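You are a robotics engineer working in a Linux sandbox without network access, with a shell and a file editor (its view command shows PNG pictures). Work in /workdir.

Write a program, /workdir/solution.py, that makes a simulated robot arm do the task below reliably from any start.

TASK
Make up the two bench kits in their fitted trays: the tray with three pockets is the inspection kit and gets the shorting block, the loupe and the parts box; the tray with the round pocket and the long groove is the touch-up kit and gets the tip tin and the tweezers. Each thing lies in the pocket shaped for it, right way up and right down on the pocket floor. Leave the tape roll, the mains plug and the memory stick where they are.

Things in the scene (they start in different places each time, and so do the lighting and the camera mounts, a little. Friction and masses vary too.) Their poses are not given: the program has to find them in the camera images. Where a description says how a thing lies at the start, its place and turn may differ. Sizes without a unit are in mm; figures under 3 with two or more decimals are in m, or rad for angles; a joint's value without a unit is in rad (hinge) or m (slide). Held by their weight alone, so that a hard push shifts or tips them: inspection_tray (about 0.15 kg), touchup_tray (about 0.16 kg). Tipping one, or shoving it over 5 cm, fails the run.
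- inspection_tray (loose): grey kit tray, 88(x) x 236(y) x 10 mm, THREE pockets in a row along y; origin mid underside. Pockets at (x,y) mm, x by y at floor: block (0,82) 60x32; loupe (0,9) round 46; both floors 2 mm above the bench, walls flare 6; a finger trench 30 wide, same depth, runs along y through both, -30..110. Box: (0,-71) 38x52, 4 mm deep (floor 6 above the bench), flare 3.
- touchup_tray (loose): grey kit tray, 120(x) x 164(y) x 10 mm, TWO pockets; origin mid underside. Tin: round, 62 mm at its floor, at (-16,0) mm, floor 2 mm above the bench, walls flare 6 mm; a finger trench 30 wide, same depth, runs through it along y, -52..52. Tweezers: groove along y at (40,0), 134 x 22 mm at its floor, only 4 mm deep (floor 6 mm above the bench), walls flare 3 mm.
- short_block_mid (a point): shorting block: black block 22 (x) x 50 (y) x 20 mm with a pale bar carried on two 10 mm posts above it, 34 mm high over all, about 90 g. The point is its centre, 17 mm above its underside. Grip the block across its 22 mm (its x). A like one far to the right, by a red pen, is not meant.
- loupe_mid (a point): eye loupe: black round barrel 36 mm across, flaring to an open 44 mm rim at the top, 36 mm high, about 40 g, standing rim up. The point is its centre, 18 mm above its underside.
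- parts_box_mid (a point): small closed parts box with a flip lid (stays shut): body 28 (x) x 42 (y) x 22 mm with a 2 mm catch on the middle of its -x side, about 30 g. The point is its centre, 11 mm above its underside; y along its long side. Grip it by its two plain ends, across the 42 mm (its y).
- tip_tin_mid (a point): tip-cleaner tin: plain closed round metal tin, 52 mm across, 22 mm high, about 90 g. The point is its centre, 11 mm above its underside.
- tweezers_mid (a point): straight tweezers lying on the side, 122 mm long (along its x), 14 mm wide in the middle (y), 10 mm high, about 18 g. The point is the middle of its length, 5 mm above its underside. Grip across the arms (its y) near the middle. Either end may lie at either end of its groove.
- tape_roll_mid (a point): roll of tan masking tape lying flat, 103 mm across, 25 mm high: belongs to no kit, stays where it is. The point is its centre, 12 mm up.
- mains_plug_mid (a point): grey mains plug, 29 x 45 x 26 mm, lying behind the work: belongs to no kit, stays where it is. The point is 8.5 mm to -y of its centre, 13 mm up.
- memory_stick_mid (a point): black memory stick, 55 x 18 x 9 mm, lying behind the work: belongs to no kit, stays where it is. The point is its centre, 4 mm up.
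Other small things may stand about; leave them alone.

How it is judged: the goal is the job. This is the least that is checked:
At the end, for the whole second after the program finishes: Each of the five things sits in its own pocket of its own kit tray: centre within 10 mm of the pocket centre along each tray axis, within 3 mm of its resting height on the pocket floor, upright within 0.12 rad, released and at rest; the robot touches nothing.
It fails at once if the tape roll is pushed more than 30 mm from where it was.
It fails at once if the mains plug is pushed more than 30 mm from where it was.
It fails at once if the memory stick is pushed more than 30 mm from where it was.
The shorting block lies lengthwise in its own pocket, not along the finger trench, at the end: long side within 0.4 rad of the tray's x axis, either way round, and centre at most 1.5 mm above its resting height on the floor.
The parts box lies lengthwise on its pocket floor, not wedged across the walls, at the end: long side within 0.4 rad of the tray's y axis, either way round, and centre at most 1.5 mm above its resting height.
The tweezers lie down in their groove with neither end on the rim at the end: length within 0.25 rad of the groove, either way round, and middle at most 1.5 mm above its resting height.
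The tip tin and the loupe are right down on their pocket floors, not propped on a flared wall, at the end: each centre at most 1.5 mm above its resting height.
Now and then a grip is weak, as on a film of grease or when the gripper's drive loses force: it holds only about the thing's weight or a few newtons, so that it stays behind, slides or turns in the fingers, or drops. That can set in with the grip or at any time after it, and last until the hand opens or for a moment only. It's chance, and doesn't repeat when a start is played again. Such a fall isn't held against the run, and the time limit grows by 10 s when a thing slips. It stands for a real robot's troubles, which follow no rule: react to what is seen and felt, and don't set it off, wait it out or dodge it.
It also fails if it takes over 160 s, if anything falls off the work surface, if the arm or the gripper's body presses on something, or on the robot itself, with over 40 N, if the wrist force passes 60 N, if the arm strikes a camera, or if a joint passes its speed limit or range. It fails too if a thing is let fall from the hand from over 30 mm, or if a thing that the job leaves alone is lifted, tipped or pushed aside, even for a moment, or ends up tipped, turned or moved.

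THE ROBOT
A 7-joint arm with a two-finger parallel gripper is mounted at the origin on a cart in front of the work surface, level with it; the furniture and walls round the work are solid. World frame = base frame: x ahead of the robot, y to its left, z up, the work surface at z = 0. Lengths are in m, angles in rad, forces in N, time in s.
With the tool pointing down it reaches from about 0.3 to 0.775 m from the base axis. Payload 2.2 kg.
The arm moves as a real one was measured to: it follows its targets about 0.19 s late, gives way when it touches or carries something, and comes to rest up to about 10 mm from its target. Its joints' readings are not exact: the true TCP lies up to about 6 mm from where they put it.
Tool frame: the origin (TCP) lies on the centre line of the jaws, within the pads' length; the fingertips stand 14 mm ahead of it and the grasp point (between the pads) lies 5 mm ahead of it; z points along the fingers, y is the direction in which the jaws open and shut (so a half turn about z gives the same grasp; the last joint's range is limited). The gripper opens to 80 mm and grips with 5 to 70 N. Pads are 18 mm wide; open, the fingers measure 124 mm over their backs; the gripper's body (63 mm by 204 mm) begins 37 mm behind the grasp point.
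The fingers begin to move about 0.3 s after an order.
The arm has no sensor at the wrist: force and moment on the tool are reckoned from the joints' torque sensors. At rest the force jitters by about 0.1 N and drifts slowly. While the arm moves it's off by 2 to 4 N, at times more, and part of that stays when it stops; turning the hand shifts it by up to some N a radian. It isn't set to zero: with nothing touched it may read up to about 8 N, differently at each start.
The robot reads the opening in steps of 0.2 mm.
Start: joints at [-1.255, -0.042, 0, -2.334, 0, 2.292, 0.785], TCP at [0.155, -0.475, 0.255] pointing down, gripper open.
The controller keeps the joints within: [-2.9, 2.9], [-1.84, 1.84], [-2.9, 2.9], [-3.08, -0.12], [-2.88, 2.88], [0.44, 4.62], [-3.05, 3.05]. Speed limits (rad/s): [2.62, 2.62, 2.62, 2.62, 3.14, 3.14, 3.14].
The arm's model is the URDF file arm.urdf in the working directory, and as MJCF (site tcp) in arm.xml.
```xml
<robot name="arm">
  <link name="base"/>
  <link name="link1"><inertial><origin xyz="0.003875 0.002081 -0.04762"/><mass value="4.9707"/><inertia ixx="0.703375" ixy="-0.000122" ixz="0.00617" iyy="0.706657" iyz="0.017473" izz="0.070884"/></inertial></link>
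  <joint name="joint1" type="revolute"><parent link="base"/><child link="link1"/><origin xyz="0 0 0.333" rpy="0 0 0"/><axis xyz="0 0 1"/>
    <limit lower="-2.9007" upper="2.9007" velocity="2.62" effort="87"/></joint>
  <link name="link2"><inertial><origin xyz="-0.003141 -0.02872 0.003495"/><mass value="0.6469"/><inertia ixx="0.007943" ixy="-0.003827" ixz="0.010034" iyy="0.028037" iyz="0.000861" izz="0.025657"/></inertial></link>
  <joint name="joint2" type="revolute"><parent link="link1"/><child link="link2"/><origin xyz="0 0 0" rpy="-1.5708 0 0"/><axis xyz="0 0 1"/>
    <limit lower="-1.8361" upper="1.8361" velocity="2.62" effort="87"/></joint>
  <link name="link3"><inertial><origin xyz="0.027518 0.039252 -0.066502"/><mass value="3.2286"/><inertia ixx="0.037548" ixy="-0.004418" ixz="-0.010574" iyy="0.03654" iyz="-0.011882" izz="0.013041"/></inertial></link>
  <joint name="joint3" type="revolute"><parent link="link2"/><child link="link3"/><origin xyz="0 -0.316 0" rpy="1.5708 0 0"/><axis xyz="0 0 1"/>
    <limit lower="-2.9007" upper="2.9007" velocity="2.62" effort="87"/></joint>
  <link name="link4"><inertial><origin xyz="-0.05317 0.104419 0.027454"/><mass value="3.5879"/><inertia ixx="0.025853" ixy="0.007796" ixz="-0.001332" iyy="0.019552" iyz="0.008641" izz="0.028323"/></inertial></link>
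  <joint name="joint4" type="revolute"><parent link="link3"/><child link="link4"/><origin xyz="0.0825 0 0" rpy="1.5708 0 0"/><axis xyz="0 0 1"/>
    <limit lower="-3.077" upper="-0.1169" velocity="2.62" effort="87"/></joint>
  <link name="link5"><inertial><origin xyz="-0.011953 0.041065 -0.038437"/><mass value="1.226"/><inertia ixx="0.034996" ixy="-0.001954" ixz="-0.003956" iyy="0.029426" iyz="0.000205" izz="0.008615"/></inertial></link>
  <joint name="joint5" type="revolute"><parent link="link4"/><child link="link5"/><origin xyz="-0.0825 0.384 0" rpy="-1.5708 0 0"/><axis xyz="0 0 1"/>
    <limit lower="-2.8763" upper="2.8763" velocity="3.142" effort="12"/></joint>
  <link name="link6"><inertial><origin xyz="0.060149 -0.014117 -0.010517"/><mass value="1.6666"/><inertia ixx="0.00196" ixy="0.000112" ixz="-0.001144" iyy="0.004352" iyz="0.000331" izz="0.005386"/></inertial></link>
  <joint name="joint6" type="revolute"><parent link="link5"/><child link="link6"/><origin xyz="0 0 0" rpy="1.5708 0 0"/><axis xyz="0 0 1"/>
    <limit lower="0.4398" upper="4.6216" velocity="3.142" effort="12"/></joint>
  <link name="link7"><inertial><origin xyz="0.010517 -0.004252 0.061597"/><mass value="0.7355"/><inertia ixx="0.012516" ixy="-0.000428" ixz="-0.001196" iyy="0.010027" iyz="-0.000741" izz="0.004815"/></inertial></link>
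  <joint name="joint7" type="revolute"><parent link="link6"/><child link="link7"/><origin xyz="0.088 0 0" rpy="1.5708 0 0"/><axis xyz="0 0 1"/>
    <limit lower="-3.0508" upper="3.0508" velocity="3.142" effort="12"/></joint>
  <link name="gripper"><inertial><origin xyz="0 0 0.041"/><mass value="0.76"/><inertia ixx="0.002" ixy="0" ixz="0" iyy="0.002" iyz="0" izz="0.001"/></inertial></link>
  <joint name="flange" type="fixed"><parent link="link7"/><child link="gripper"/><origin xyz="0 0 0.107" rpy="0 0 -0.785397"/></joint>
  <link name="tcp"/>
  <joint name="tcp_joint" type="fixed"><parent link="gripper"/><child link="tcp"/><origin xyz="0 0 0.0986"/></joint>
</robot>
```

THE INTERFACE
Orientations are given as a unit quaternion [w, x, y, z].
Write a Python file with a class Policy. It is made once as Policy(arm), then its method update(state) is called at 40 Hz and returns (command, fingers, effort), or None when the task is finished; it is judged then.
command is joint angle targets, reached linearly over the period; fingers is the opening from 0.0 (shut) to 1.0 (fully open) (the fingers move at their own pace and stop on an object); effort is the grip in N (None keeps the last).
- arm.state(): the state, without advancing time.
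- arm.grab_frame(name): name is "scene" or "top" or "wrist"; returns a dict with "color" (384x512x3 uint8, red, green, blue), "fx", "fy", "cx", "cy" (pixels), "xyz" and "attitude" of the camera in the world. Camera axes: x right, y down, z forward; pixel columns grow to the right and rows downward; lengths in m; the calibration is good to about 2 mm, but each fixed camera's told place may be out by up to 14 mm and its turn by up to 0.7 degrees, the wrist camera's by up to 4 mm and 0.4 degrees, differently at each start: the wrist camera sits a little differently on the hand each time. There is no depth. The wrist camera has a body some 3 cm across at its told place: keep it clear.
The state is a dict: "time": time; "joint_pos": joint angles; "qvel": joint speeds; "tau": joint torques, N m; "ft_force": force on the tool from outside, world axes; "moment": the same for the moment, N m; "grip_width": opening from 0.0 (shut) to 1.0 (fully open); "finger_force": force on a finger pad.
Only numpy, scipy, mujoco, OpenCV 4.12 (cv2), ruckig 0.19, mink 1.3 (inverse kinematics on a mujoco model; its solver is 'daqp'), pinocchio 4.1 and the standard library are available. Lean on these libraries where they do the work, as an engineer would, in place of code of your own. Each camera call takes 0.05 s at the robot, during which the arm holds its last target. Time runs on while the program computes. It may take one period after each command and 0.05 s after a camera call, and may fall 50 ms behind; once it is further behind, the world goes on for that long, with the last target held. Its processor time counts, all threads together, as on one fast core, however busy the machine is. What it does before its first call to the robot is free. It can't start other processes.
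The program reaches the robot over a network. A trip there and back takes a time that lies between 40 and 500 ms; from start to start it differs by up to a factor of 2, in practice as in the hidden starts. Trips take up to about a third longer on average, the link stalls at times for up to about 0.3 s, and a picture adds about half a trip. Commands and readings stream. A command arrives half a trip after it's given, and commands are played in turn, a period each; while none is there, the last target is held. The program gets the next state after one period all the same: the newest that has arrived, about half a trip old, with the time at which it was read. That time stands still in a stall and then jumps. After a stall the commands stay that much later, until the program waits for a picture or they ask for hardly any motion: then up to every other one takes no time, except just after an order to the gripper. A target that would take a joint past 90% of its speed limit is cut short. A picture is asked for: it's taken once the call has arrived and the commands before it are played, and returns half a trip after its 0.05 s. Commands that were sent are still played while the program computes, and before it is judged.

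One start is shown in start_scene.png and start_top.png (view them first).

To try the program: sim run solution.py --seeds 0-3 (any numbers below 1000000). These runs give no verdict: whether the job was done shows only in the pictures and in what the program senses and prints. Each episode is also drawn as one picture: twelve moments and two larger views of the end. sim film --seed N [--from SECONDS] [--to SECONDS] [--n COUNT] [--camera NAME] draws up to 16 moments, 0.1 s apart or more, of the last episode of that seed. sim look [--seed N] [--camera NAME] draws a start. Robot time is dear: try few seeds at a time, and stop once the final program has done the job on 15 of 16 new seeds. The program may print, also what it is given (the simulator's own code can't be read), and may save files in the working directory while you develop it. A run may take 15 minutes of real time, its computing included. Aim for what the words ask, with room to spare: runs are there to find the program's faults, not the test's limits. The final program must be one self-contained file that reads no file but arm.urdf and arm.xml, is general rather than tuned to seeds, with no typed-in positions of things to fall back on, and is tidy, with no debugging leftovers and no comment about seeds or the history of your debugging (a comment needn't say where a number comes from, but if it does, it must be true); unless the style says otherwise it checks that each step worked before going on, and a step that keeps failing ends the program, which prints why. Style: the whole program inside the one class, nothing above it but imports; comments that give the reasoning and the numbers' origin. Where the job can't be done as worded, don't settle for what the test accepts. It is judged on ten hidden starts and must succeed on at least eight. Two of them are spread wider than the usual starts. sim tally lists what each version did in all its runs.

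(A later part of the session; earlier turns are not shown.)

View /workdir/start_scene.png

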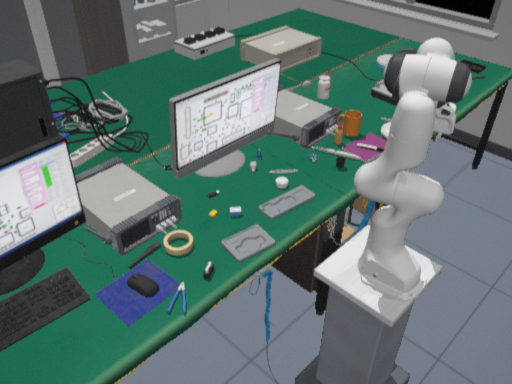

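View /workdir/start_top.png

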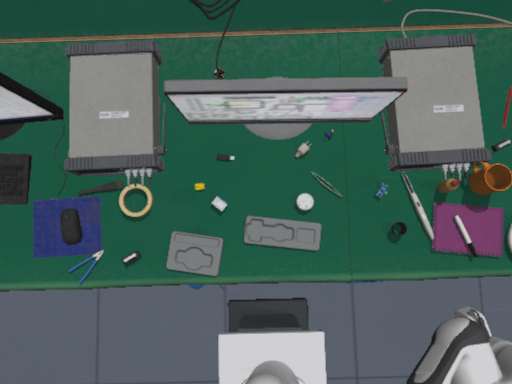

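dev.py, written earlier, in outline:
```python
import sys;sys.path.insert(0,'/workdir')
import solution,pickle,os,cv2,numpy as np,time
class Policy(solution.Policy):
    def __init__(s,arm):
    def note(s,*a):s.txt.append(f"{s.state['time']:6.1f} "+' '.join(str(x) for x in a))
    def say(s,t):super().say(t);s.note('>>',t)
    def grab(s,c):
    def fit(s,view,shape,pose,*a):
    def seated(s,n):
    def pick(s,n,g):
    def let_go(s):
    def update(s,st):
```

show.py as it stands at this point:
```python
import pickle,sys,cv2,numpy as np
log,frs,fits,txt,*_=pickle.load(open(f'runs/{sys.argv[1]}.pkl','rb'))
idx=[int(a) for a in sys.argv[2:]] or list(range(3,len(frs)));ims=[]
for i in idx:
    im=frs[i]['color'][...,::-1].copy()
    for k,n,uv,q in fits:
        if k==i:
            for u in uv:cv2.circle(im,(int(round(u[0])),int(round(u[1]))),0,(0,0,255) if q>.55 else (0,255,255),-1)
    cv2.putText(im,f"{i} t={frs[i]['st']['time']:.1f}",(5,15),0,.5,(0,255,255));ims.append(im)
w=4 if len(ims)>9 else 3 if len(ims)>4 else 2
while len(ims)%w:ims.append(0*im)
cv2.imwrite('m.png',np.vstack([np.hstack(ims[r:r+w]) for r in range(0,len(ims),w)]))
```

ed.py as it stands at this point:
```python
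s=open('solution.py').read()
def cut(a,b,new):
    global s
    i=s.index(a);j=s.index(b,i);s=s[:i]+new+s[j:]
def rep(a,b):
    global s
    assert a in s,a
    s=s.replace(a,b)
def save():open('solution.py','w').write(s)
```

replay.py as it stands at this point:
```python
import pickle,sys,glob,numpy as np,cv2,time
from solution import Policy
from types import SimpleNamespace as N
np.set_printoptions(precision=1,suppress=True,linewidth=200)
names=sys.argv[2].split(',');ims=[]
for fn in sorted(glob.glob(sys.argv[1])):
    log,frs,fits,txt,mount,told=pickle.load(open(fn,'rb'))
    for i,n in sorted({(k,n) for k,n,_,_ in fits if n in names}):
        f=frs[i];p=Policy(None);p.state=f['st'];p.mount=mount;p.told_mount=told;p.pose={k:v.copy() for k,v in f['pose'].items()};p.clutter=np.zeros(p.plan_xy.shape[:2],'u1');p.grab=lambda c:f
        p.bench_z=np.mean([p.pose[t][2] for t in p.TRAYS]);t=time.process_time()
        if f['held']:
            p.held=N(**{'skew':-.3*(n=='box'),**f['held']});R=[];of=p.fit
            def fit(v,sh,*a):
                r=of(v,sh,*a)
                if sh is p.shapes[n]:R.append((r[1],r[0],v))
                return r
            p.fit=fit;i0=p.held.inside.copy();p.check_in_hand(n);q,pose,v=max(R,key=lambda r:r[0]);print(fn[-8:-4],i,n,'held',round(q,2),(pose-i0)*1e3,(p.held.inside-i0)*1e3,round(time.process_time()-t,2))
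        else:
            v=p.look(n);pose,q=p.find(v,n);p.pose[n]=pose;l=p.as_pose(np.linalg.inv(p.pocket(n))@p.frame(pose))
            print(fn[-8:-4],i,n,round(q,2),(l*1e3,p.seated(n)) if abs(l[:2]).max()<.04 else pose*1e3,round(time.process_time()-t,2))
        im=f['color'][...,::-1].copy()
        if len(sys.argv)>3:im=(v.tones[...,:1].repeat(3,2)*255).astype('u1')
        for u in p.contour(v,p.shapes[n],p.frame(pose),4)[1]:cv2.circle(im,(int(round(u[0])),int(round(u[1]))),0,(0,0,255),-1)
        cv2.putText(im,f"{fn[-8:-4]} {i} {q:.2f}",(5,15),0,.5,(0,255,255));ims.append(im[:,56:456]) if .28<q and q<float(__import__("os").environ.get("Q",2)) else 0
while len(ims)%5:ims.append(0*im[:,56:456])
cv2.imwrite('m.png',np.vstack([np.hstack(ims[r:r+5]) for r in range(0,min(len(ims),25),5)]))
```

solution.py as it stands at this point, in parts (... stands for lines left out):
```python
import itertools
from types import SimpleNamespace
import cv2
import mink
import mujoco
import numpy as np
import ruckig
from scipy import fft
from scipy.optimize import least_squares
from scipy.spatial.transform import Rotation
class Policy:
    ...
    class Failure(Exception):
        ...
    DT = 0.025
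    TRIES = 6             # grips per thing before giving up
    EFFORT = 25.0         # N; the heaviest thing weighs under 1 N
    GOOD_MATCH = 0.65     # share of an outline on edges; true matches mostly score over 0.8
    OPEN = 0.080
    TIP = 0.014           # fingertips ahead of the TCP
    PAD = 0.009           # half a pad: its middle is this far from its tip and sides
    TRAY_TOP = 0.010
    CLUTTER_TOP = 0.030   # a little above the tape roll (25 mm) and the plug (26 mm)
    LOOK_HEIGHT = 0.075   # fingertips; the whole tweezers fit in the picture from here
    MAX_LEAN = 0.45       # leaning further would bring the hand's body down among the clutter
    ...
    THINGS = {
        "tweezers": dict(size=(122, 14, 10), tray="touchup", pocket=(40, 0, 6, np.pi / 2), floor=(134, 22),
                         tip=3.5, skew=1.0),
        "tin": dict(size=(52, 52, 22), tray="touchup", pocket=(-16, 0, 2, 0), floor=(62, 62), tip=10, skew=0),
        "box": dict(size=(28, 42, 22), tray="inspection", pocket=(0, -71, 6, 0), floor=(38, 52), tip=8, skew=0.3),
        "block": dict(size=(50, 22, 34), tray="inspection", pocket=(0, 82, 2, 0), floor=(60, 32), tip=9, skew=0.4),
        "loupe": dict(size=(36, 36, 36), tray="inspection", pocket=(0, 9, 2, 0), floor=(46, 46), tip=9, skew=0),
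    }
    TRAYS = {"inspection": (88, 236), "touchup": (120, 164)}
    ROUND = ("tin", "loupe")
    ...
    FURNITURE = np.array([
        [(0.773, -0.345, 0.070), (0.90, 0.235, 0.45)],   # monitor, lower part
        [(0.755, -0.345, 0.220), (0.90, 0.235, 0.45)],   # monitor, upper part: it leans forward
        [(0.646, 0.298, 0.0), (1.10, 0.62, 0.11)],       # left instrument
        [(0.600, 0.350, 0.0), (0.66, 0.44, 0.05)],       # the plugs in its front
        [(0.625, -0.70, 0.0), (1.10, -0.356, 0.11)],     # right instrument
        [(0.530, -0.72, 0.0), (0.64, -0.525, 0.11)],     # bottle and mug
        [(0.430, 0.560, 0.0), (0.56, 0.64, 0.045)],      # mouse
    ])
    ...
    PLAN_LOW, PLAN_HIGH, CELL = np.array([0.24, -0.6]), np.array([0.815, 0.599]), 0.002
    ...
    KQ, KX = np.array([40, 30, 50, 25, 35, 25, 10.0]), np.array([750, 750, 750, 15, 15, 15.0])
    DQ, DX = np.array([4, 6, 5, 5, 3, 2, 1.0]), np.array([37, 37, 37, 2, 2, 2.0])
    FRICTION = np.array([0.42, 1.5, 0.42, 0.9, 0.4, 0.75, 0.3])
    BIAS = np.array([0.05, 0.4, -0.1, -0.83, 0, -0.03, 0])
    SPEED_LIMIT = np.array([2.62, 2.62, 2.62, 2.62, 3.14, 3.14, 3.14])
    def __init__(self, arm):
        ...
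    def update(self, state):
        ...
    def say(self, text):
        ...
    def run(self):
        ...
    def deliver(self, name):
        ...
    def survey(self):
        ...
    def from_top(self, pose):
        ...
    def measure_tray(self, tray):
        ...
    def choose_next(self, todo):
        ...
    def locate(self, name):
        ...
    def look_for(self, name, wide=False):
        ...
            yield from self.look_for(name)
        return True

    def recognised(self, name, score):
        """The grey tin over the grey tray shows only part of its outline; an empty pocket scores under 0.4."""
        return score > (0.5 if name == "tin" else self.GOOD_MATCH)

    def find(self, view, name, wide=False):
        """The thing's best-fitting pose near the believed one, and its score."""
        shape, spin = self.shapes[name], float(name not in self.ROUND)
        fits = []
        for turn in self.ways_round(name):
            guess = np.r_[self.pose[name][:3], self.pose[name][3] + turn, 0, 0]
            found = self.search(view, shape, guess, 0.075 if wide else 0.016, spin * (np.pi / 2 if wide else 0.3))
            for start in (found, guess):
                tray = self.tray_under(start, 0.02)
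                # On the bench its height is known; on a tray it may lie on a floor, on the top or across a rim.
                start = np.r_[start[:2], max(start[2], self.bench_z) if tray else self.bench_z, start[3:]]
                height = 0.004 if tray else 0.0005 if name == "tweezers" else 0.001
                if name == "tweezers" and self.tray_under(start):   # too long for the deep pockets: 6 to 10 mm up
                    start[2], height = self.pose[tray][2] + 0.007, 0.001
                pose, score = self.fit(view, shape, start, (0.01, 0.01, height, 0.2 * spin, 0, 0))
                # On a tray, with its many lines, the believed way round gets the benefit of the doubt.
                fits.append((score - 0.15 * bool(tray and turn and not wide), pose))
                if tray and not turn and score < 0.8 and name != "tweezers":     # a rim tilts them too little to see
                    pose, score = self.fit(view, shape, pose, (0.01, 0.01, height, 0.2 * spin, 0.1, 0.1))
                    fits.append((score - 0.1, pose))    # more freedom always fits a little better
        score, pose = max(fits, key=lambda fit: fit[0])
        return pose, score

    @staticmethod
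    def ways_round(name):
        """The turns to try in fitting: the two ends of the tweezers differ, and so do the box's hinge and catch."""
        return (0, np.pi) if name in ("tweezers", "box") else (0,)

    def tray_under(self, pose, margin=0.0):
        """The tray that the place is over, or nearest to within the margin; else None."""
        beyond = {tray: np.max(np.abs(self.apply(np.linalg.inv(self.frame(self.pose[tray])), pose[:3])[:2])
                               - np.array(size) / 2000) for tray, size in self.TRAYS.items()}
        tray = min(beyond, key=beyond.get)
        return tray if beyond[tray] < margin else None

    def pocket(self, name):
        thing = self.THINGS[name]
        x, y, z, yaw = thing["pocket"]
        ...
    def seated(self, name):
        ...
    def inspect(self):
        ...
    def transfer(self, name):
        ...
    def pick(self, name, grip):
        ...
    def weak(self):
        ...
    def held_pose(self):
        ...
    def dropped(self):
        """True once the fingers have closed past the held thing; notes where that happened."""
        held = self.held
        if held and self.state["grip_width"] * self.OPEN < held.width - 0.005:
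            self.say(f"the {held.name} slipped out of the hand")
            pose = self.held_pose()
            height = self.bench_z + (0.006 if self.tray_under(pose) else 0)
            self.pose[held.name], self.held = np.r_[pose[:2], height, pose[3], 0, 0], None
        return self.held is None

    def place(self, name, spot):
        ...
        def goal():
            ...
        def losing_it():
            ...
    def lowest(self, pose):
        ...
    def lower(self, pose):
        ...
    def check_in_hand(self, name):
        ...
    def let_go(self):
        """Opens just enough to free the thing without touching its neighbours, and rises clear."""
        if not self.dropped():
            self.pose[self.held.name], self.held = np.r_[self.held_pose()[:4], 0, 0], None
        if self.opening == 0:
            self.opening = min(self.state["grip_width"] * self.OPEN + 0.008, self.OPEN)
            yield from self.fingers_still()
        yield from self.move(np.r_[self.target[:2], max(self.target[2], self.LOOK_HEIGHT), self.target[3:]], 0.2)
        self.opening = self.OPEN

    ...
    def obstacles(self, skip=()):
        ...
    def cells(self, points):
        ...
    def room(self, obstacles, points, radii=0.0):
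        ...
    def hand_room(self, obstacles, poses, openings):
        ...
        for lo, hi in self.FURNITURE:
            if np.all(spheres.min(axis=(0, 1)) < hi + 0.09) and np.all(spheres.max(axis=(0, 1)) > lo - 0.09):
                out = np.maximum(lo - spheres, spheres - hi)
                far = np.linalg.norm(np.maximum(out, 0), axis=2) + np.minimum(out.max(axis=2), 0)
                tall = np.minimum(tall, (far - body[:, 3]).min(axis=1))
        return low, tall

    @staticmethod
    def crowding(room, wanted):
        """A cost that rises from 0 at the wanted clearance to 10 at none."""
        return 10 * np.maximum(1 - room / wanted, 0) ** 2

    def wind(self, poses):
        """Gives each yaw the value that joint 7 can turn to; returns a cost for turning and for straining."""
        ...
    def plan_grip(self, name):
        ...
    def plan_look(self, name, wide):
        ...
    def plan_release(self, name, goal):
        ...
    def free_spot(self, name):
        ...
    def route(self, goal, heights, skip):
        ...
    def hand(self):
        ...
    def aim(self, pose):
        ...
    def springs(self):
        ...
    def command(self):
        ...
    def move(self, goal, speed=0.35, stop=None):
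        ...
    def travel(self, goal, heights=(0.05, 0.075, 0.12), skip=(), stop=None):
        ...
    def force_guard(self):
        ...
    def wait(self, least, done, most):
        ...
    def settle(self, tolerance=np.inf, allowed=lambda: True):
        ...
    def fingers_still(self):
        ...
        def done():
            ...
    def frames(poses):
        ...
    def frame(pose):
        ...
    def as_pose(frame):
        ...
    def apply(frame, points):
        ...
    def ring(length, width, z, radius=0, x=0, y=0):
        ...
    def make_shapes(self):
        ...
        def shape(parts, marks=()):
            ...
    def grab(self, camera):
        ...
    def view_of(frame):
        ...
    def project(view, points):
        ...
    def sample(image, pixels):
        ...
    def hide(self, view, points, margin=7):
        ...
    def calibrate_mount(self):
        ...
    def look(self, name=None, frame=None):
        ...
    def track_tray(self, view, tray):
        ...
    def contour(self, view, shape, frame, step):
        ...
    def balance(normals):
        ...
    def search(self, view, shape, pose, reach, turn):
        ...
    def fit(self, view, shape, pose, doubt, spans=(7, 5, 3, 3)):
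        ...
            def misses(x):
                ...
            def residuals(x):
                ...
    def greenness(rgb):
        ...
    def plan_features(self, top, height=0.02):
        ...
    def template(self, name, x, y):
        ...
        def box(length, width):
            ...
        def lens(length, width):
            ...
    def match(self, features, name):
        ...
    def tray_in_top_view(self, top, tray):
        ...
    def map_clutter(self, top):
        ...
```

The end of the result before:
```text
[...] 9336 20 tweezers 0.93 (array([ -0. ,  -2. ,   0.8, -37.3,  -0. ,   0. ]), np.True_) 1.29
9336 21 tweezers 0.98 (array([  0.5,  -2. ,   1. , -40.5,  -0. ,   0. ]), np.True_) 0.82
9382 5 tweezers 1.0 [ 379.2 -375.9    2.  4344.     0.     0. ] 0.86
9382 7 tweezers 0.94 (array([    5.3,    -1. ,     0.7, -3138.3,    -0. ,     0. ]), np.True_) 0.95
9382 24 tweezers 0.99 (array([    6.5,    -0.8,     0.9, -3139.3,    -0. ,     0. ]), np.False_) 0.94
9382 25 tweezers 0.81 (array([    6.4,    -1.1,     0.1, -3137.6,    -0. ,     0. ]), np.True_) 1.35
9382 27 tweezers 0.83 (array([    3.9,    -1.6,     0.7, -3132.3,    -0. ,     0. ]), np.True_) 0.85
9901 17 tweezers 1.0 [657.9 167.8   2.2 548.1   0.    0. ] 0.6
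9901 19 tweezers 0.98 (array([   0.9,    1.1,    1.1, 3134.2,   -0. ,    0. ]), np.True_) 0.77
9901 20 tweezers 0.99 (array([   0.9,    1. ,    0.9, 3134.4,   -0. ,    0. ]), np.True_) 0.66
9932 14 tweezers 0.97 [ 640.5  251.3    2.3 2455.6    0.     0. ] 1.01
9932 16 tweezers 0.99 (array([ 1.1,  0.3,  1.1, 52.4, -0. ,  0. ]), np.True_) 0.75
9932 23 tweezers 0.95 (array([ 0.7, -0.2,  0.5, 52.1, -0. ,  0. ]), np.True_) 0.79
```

```bash
cd /workdir && cat > drop.py <<'E'
import sys;sys.path.insert(0,'/workdir')
import dev,numpy as np
class Policy(dev.Policy):
    def __init__(s,arm):
        super().__init__(arm);r=np.random.default_rng();s.plan={n:r.uniform(1.3,4.0) for n in r.choice(list(s.THINGS),3,replace=False)};s.t0=None;s.until=0
    def update(s,st):
        o=super().update(st)
        if o is None:return o
        if not s.held:s.t0=None
        elif s.held.name in s.plan:
            s.t0=s.t0 or st['time']
            if st['time']-s.t0>s.plan[s.held.name]:
                del s.plan[s.held.name];s.until=10;s.w=(s.held.width+.005)/.08;s.say(f'[forced drop {s.held.name} {np.round(s.held_pose()[:3]*1e3)}]')
        if s.until:s.until-=1;return o[0],s.w,o[2]
        return o
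E
rm runs/*; sim run drop.py --seeds 100-102 2>&1 | tail -90
```

```text
seed 100: ran (97.39 s, 5.26 s of it while the program computed)
  peaks (forces smoothed over 0.04 s; joint_speed as a share of its limit): {'wrist_N': 9.49, 'joint_speed': 0.59}
  printed:
      21.1 s  tweezers seated
      30.6 s  can't make out the tin in the fingers (match 0.48): taking it to be as gripped
      31.0 s  [forced drop tin [ 500. -127.   24.]]
      31.8 s  the tin slipped out of the hand
      44.3 s  tin seated
      52.1 s  [forced drop box [414.  49.  26.]]
      53.0 s  the box slipped out of the hand
      55.6 s  box seated
      68.6 s  block seated
      75.2 s  weak grip on the loupe: putting it back to grip it afresh
      83.7 s  [forced drop loupe [572. -39.  44.]]
      85.1 s  the loupe has shifted in the fingers
      90.2 s  loupe seated
      95.7 s  both kits are complete
    log 6519 delay 0.27
seed 101: ran (148.04 s, 8.44 s of it while the program computed)
  peaks (forces smoothed over 0.04 s; joint_speed as a share of its limit): {'wrist_N': 28.16, 'joint_speed': 0.57}
  printed:
      20.2 s  tweezers seated
      29.4 s  can't make out the tin in the fingers (match 0.26): taking it to be as gripped
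      34.2 s  tin seated
      43.9 s  [forced drop box [ 537. -193.   55.]]
      44.7 s  can't make out the box in the fingers (match 0.29): taking it to be as gripped
      45.1 s  the box slipped out of the hand
      47.0 s  box seated
      55.4 s  [forced drop block [ 533. -185.   44.]]
      56.5 s  the block slipped out of the hand
      58.4 s  block not seen where expected (match 0.19)
      59.9 s  block not seen where expected (match 0.61)
      70.2 s  block not seen where expected (match 0.36)
      74.8 s  block not seen where expected (match 0.46)
      76.9 s  block not seen where expected (match 0.39)
      76.9 s  can't find the block the right way up; leaving it until last
      86.5 s  [forced drop loupe [525. -93.  56.]]
      92.9 s  loupe not seen where expected (match 0.38)
      94.5 s  loupe not seen where expected (match 0.57)
     102.3 s  loupe not seen where expected (match 0.16)
     104.8 s  loupe not seen where expected (match 0.25)
     106.5 s  loupe not seen where expected (match 0.14)
     106.5 s  can't find the loupe the right way up; leaving it until last
     108.3 s  block not seen where expected (match 0.31)
     116.7 s  no room to grip the block properly here: moving it to a free spot first
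     119.0 s  can't make out the block in the fingers (match 0.53): taking it to be as gripped
     135.5 s  block seated
     137.1 s  loupe not seen where expected (match 0.51)
     138.6 s  loupe not seen where expected (match 0.62)
     143.7 s  loupe not seen where expected (match 0.14)
     145.1 s  loupe not seen where expected (match 0.10)
     146.5 s  loupe not seen where expected (match 0.13)
     146.5 s  giving up: can't find the loupe the right way up
    log 2367 delay 0.29
seed 102: ran (105.57 s, 5.31 s of it while the program computed)
  peaks (forces smoothed over 0.04 s; joint_speed as a share of its limit): {'wrist_N': 7.51, 'joint_speed': 0.61}
  printed:
      12.8 s  [forced drop tin [ 376. -317.   25.]]
      13.6 s  the tin slipped out of the hand
      16.0 s  tin not seen where expected (match 0.02)
      28.0 s  tin seated
      39.5 s  block seated
      49.7 s  [forced drop loupe [429. 216.  26.]]
      53.6 s  loupe seated
      63.0 s  no room to grip the box properly here: moving it to a free spot first
      79.6 s  box seated
      95.3 s  [forced drop tweezers [ 494. -130.   42.]]
      96.1 s  the tweezers slipped out of the hand
      98.5 s  tweezers seated
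     103.3 s  both kits are complete
    log 7652 delay 0.18
seed 100 drawn, picture: /workdir/pics/film_29_100.png
seed 101 drawn, picture: /workdir/pics/film_29_101.png
seed 102 drawn, picture: /workdir/pics/film_29_102.png
3 run
```

```bash
cd /workdir && grep -v "  fit" runs/2367.txt | cut -c1-150; python show.py 2367 $(seq 8 35); echo; grep -v "  fit" runs/7652.txt | cut -c1-150 | head -12
```

View /workdir/m.png

```text
   8.4 PICK tweezers 0.0 [ 342.6  396.7    5.8 1452.2   -0.     0. ] skew 0.0 cross False 32
  13.5  picked True 12.4 25.1 err [ 0.3  0.2 -0.3] [   -0.2     0.     -3.2 -3141.6    -0.      2.8]
  18.0  letgo err [-0.3  0.7  0.9] F [  4.3 -11.   -0.2] 12.4 25.0
  20.2 POCKET tweezers [   -0.8    -0.4    -0.1 -3131.9    -0.      0. ] True
  20.2 >> tweezers seated
  22.5 PICK tin 0.0 [ 646.3  -93.7   13.2 2094.4   -0.    -0. ] skew 0.0 cross False 70
  26.1  picked True 51.4 25.0 err [0.6 0.7 0.5] [ -0.3   0.  -10.5   0.    0.    1.2]
  29.4 >> can't make out the tin in the fingers (match 0.26): taking it to be as gripped
  32.0  letgo err [ 0.5 -0.2  2.1] F [ 6.7 -8.8  0.6] 51.4 25.0
  34.2 POCKET tin [   -0.3    -0.2     0.6 -3141.6    -0.      0. ] True
  34.2 >> tin seated
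  37.1 PICK box 0.3 [ 582.3 -346.    10.7 2681.7   -0.    -0. ] skew 0.15 cross False 64
  42.1  picked True 44.1 24.1 err [ 0.3 -0.1 -0.1] [   0.3   -0.    -7.9 3141.6   -0.    -0.1]
  43.9 >> [forced drop box [ 537. -193.   55.]]
  44.7 >> can't make out the box in the fingers (match 0.29): taking it to be as gripped
  45.1 >> the box slipped out of the hand
  45.1  letgo err [0.2 0.8 0.1] F [ 7.1 -7.7 -1.3] 6.1 0.0
  47.0 POCKET box [ 2.1  0.8  0.1 11.7 -0.   0. ] True
  47.0 >> box seated
  49.0 PICK block 0.0 [ 540.6 -284.3   11.1 2755.2   -0.    -0. ] skew 0.0 cross False 40
  53.9  picked True 21.7 25.0 err [ 0.2 -0.1 -0.1] [   0.3   -0.    -8.9 3141.6   -0.     0.2]
  55.4 >> [forced drop block [ 533. -185.   44.]]
  56.5 >> the block slipped out of the hand
  56.5  letgo err [ 0.3 -0.6  0.1] F [ 9.2 -9.  -2.2] 1.0 0.0
  58.4 >> block not seen where expected (match 0.19)
  59.9 >> block not seen where expected (match 0.61)
  70.2 >> block not seen where expected (match 0.36)
  74.8 >> block not seen where expected (match 0.46)
  76.9 >> block not seen where expected (match 0.39)
  76.9 >> can't find the block the right way up; leaving it until last
  79.1 PICK loupe 0.0 [ 631.7  190.4   11.3 2356.2   -0.    -0. ] skew 0.0 cross False 61
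  83.4  picked True 35.3 22.5 err [ 0.7 -0.   0.6] [ 0.6  0.  -9.6  0.   0.  -2.6]
  86.5 >> [forced drop loupe [525. -93.  56.]]
  90.2  letgo err [ 5.  -0.2 18.3] F [ 4.  -6.3 11.6] 38.5 29.2
  92.9 >> loupe not seen where expected (match 0.38)
  94.5 >> loupe not seen where expected (match 0.57)
 102.3 >> loupe not seen where expected (match 0.16)
 104.8 >> loupe not seen where expected (match 0.25)
 106.5 >> loupe not seen where expected (match 0.14)
 106.5 >> can't find the loupe the right way up; leaving it until last
 108.3 >> block not seen where expected (match 0.31)
 112.0 POCKET block [  3.1 -39.9   3.8 -40.4  -0.    0. ] False
 112.0 PICK block 6.1 [ 522.3  -60.2   17.9 1630.    -0.    -0. ] skew 0.0 cross True 68
 116.7  picked True 49.5 25.0 err [1.  0.1 0.7] [   -0.1     0.     -9.7 -1570.8     0.      2.1]
 116.7 >> no room to grip the block properly here: moving it to a free spot first
 119.0 >> can't make out the block in the fingers (match 0.53): taking it to be as gripped
 122.1  letgo err [-0.7  0.4 -0.2] F [ 4.9 -9.4 -1.4] 49.5 25.0
 125.8 PICK block 0.0 [627.6 -52.8  11.1  64.9  -0.    0. ] skew 0.0 cross False 40
 128.8  picked True 21.7 25.0 err [0.2 0.4 1.3] [ -0.2  -0.  -10.3   0.   -0.    1.5]
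 133.3  letgo err [0.1 0.3 0.1] F [ 3.1 -8.5 -1.2] 21.7 25.0
 135.5 POCKET block [-0.6  0.  -2.   3.8 -0.   0. ] True
 135.5 >> block seated
 137.1 >> loupe not seen where expected (match 0.51)
 138.6 >> loupe not seen where expected (match 0.62)
 143.7 >> loupe not seen where expected (match 0.14)
 145.1 >> loupe not seen where expected (match 0.10)
 146.5 >> loupe not seen where expected (match 0.13)
 146.5 >> giving up: can't find the loupe the right way up

   8.2 PICK tin 0.0 [ 342.8 -404.9   12.5    0.    -0.     0. ] skew 0.0 cross False 71
  11.4  picked True 51.4 25.0 err [-0.  -0.5  1. ] [  0.    0.  -11.    0.    0.    1.9]
  12.8 >> [forced drop tin [ 376. -317.   25.]]
  13.6 >> the tin slipped out of the hand
  13.6  letgo err [-1.3 -9.6  0.4] F [ 3.3 -1.7 -1.2] 42.5 0.0
  16.0 >> tin not seen where expected (match 0.02)
  18.8 PICK tin 0.0 [ 411.7 -211.4   22.4   47.3   -0.     0. ] skew 0.0 cross False 71
  22.0  picked True 51.4 25.0 err [1.2 0.4 0.2] [ -1.3  -0.  -10.2   0.   -0.    3.4]
  26.1  letgo err [ 1.  -0.3  1.5] F [ 2.4 -3.3 -0.1] 51.4 25.0
  28.0 POCKET tin [ 0.6 -0.7 -0.1  1.3 -0.   0. ] True
  28.0 >> tin seated
  30.6 PICK block 0.0 [546.3 322.5  11.1 739.8  -0.    0. ] skew 0.0 cross False 40
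```

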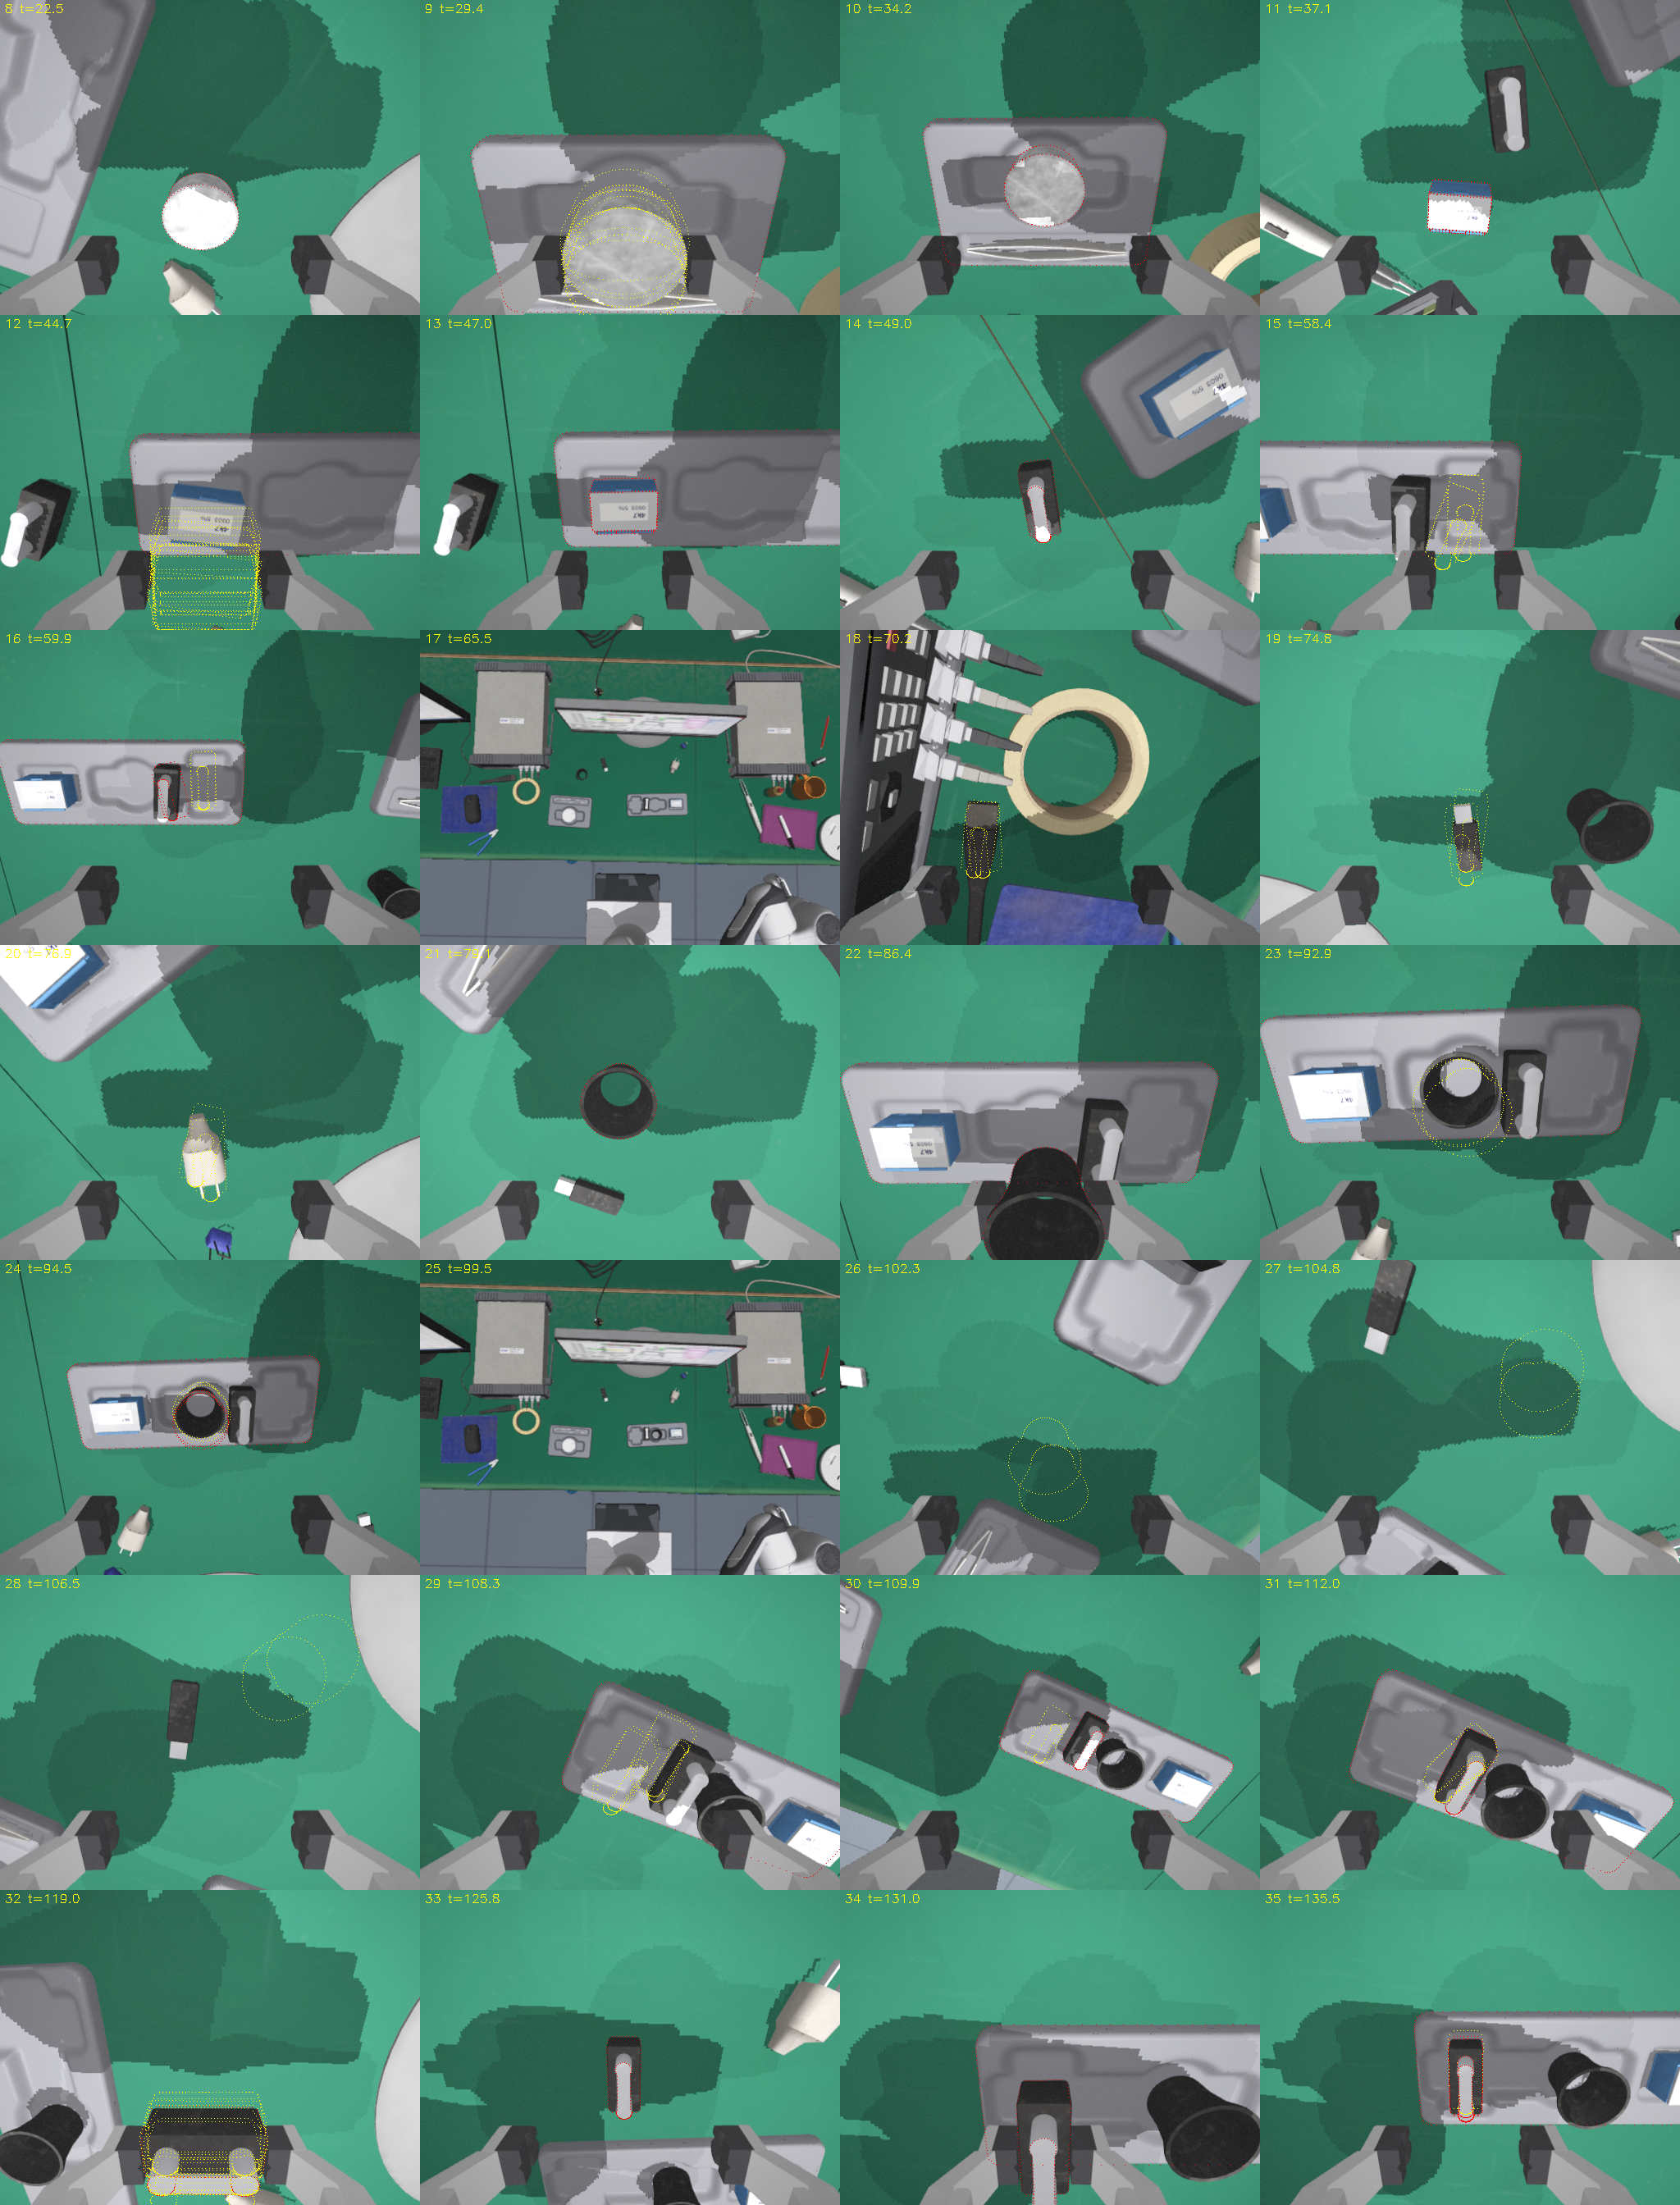

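```bash
cd /workdir && cp runs/*.pkl old/ && python - <<'E'
from ed import *
cut("    def find(self, view","    @staticmethod\n    def ways_round",'''    def find(self, view, name, wide=False):
        """The thing's best-fitting pose near the believed one, and its score."""
        shape, spin = self.shapes[name], float(name not in self.ROUND)
        fits = []

        def attempt(start, handicap=0.0, tilt=0.0):
            # The tweezers are too thin to show their height, which varies little anyway.
            height = 0.0007 if name == "tweezers" else 0.004 if self.tray_under(start, 0.02) else 0.001
            pose, score = self.fit(view, shape, start, (0.01, 0.01, height, 0.2 * spin, tilt, tilt))
            fits.append((score - handicap, pose))
            return pose

        for turn in self.ways_round(name):
            guess = self.resting(name, self.pose[name] + (0, 0, 0, turn, 0, 0))
            found = self.search(view, shape, guess, 0.075 if wide else 0.016, spin * (np.pi / 2 if wide else 0.3))
            for start in (self.resting(name, found), guess):
                # Among a tray's many lines, the believed way round gets the benefit of the doubt.
                attempt(start, 0.15 if turn and not wide and self.tray_under(start) else 0)
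        score, pose = max(fits, key=lambda fit: fit[0])
        if score < 0.8 and name != "tweezers" and self.tray_under(pose, 0.02):
            for height in (0.002, 0.006, 0.010):    # on a floor, across a rim or on the top
                start = self.search(view, shape, np.r_[pose[:2], self.bench_z + height, pose[3:]], 0.012, 0.15 * spin)
                attempt(attempt(start), 0.1, 0.1)   # more freedom always fits a little better
        score, pose = max(fits, key=lambda fit: fit[0])
        return pose, score

    def resting(self, name, pose):
        """The pose made level, at the height at which the thing would most likely rest there."""
        tray, floor = self.tray_under(pose), self.pocket(name)[:3, 3]
        height = self.pose[tray][2] + 0.008 if tray else self.bench_z
        return np.r_[pose[:2], floor[2] if np.linalg.norm(pose[:2] - floor[:2]) < 0.01 else height, pose[3], 0, 0]

''')
rep('''            pose = self.held_pose()
            height = self.bench_z + (0.006 if self.tray_under(pose) else 0)
            self.pose[held.name], self.held = np.r_[pose[:2], height, pose[3], 0, 0], None
''','''            self.pose[held.name], self.held = self.resting(held.name, self.held_pose()), None
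''')
rep('''self.pose[self.held.name], self.held = np.r_[self.held_pose()[:4], 0, 0], None''','''self.pose[self.held.name], self.held = self.resting(self.held.name, self.held_pose()), None''')
save()
r=open('replay.py').read()
r=r.replace("v=p.look(n);pose,q=p.find(v,n);","v=p.look(n);pose,q=p.find(v,n,i>0 and any('not seen' in x and abs(float(x.split()[0])-frs[i-1]['st']['time'])<.05 for x in txt) and frs[i-1]['name']=='wrist');")
open('replay.py','w').write(r)
E
Q=.8 python replay.py 'old/*.pkl' block,loupe,box,tin | grep -v "held\|>>\| s  " > rep.txt; grep 2367 rep.txt; echo; awk '$4<0.8 && $1!="2367"' rep.txt; grep -c . rep.txt; grep False rep.txt
```

```text
2367 8 tin 0.97 [  646.4   -93.8     3.1 -1570.8     0.      0. ] 0.15
2367 10 tin 0.68 (array([   -0.5,    -0.2,     0.8, -3141.6,    -0. ,     0. ]), np.True_) 0.94
2367 11 box 1.0 [ 582.3 -346.     2.7 -609.9    0.     0. ] 0.91
2367 13 box 0.96 (array([ 2.1,  0.8,  0. , 11.9, -0. ,  0. ]), np.True_) 0.58
2367 14 block 0.94 [ 540.7 -284.4    2.  -385.6    0.     0. ] 0.23
2367 15 block 0.31 (array([ 24.6, -27.1,   7.1,  25.2,  -0. ,   0. ]), np.False_) 1.54
2367 16 block 0.99 (array([  2.2, -39. ,   5.4, -83. ,  -0. ,   0. ]), np.False_) 1.96
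2367 18 block 0.35 [  613.    481.4     2.8 -1396.9     0.      0. ] 0.49
2367 19 block 0.44 [662.7 106.6   2.8 177.5   0.    0. ] 1.99
2367 20 block 0.46 [ 724.3 -181.4    2.8 -415.2    0.     0. ] 1.9
2367 21 loupe 1.0 [  631.6   190.5     2.5 -1570.8     0.      0. ] 0.17
2367 23 loupe 0.67 (array([  -0.9,   -1.6,   -5.3, 3114.2,   10.8,   45.1]), np.True_) 1.71
2367 24 loupe 0.88 (array([  -0.9,   -3.3,   -1.5, 3113.4,   -0. ,    0. ]), np.True_) 0.47
2367 26 loupe 0.18 [  509.    100.8     2.5 -1570.8     0.      0. ] 0.32
2367 27 loupe 0.17 [  676.6    85.7     2.5 -1570.8     0.      0. ] 0.31
2367 28 loupe 0.12 [  690.9    88.2     2.4 -1570.8     0.      0. ] 0.35
2367 29 block 0.47 (array([ 18.5, -27.6,   4.2, 289.1,  -0. ,   0. ]), np.False_) 3.71
2367 30 block 0.91 (array([  4.3, -39. ,   7.1, -38. ,  -0. ,   0. ]), np.False_) 1.06
2367 31 block 0.84 (array([  3.1, -39.9,   3.8, -40.5,  -0. ,   0. ]), np.False_) 0.34
2367 33 block 0.96 [627.8 -52.7   2.4  65.    0.    0. ] 0.3
2367 35 block 0.78 (array([-0.4,  0. , -1.6,  4. , -0. ,  0. ]), np.True_) 1.41
2367 36 loupe 1.0 (array([  -1.7,   -3.1,    0.2, 3113.8,   -0. ,    0. ]), np.True_) 0.28
2367 37 loupe 1.0 (array([  -1.9,   -3.3,   -0.4, 3115. ,   -0. ,    0. ]), np.True_) 0.21
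2367 39 loupe 0.15 [  457.2  -315.8     2.4 -1570.8     0.      0. ] 0.19
2367 40 loupe 0.05 [  577.7  -425.3     2.4 -1570.8     0.      0. ] 0.15
2367 41 loupe 0.37 [  519.1  -238.6     3.9 -1570.8     0.      0. ] 0.85

0131 10 tin 0.7 (array([   -1.6,     0.5,     0.8, -3140.3,    -0. ,     0. ]), np.True_) 1.03
0131 12 tin 0.71 (array([   -1.6,     0.5,     0.8, -3140.2,    -0. ,     0. ]), np.True_) 0.56
0131 14 tin 0.16 [  715.9  -132.1     2.6 -1570.8     0.      0. ] 0.23
0131 15 tin 0.35 [  361.7   -93.      4.3 -1570.8     0.      0. ] 0.99
0131 16 tin 0.69 (array([   -1.1,     0.6,    -0.1, -1756.4,    -0. ,     0. ]), np.True_) 0.78
1194 20 loupe 0.72 (array([   -1.9,    -1.8,    -5.3, -1572.6,   -18.9,   -40.9]), np.True_) 0.99
1194 23 loupe 0.64 (array([   -0.7,    -1.9,    -0.1, -1572.4,    -0. ,     0. ]), np.True_) 1.83
2311 7 tin 0.79 (array([ 0.3,  0.1, -0.1,  1. , -0. ,  0. ]), np.True_) 0.81
2311 23 loupe 0.7 (array([ 0.6,  0.2,  0.4,  0.9, -0. ,  0. ]), np.True_) 1.53
2570 22 loupe 0.79 (array([   -0.1,     3.1,     0.3, -1521.8,    -0. ,     0. ]), np.True_) 0.57
3775 21 block 0.67 (array([ 1.5,  1.5, -0.7,  7.5, -0. ,  0. ]), np.True_) 0.9
4573 10 tin 0.79 (array([ 0.9,  0. , -0.1, -0.2, -0. ,  0. ]), np.True_) 0.55
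5368 13 block 0.77 (array([-0.6, -0.1,  0.1,  0.8, -0. ,  0. ]), np.True_) 1.26
5613 10 tin 0.68 (array([ 2. ,  0. , -0. ,  2.7, -0. ,  0. ]), np.True_) 0.58
5613 11 tin 0.69 (array([ 2. ,  0. ,  0.1,  2.9, -0. ,  0. ]), np.True_) 0.62
5613 13 tin 0.28 [  626.6   266.2     2.2 -1570.8     0.      0. ] 0.2
5613 14 tin 0.48 (array([    2.3,     0.2,     0.8, -1548.6,    -0. ,     0. ]), np.True_) 0.61
5613 15 tin 0.26 [  376.3  -100.1     1.9 -1570.8     0.      0. ] 0.61
5613 18 block 0.73 (array([-0.2, -0.8, -0.2,  1.2, -0. ,  0. ]), np.True_) 1.28
5613 25 tin 0.65 (array([ 1.8, -0.2,  0. ,  1.4, -0. ,  0. ]), np.True_) 0.57
5613 26 tin 0.65 (array([ 2.1, -0.1,  0.4,  2.3, -0. ,  0. ]), np.True_) 0.59
5613 28 tin 0.07 [  505.5  -205.3    11.5 -1570.8     0.      0. ] 0.7
5613 29 tin 0.69 (array([    1.9,    -0.3,     0.4, -1546.1,    -0. ,     0. ]), np.True_) 0.79
5613 30 tin 0.71 (array([    1.4,    -0.1,    -0.3, -1545. ,    -0. ,     0. ]), np.True_) 0.6
5832 16 block 0.77 (array([-0.7, -0.3,  0. , -5.8, -0. ,  0. ]), np.True_) 1.16
5832 23 block 0.77 (array([  0. ,   0.3,  -0.1, -10.1,  -0. ,   0. ]), np.True_) 1.41
6519 10 tin 0.72 (array([   -0.1,     7.5,     0.2, -3107.4,    -0. ,     0. ]), np.False_) 0.66
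6519 12 tin 0.78 (array([    0.3,     0.5,     0.4, -3141. ,    -0. ,     0. ]), np.True_) 0.56
6519 23 loupe 0.76 (array([   0. ,    0.4,   -0.1, 3140.2,   -0. ,    0. ]), np.True_) 0.95
6547 10 tin 0.76 (array([ 1.4, -0.1,  0.3,  0.9, -0. ,  0. ]), np.True_) 0.51
6547 16 block 0.79 (array([-2.2, -0.2,  0.1, -4.7, -0. ,  0. ]), np.True_) 1.8
7652 6 tin 0.17 (array([-16.1, -23.7,  -0.2,  -4.6,  -0. ,   0. ]), np.False_) 1.09
7652 17 box 0.78 [ 712.8  137.8    2.1 1633.9    0.     0. ] 0.94
7652 27 loupe 0.73 (array([   1.3,   -0.5,   -0.3, 3136.4,   -0. ,    0. ]), np.True_) 1.04
8709 11 box 0.74 (array([    0.6,     0.7,    -0.4, -3141.5,    -0. ,     0. ]), np.True_) 1.12
8709 21 tin 0.76 (array([ 1.7, -0.2, -0.9,  1. , -0. ,  0. ]), np.True_) 0.79
9382 10 tin 0.55 (array([    1.3,    -0.2,     0.6, -3139.8,    -0. ,     0. ]), np.True_) 0.56
9382 22 block 0.64 (array([ 0.6,  0. , -0.8,  1. , -0. ,  0. ]), np.True_) 1.05
9901 7 tin 0.79 (array([ 0.8, -0. ,  0.2,  0.6, -0. ,  0. ]), np.True_) 0.5
9901 20 tin 0.79 (array([ 0.9, -0. , -0.1,  0.8, -0. ,  0. ]), np.True_) 0.69
9901 21 loupe 0.76 (array([ 0.3, -0.9,  0.7,  1.1, -0. ,  0. ]), np.True_) 0.87
9932 7 tin 0.69 (array([ 1.3, -0.1,  0.2, -0.9, -0. ,  0. ]), np.True_) 0.58
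9932 22 block 0.74 (array([ 0.5,  0.7,  0.3, -9.6, -0. ,  0. ]), np.True_) 1.21
9932 22 box 0.78 (array([ -0.4,  -1.4,  -2.3, -12.2,  -0. ,   0. ]), np.True_) 1.08
275
2367 15 block 0.31 (array([ 24.6, -27.1,   7.1,  25.2,  -0. ,   0. ]), np.False_) 1.54
2367 16 block 0.99 (array([  2.2, -39. ,   5.4, -83. ,  -0. ,   0. ]), np.False_) 1.96
2367 29 block 0.47 (array([ 18.5, -27.6,   4.2, 289.1,  -0. ,   0. ]), np.False_) 3.71
2367 30 block 0.91 (array([  4.3, -39. ,   7.1, -38. ,  -0. ,   0. ]), np.False_) 1.06
2367 31 block 0.84 (array([  3.1, -39.9,   3.8, -40.5,  -0. ,   0. ]), np.False_) 0.34
6519 10 tin 0.72 (array([   -0.1,     7.5,     0.2, -3107.4,    -0. ,     0. ]), np.False_) 0.66
7652 6 tin 0.17 (array([-16.1, -23.7,  -0.2,  -4.6,  -0. ,   0. ]), np.False_) 1.09
```

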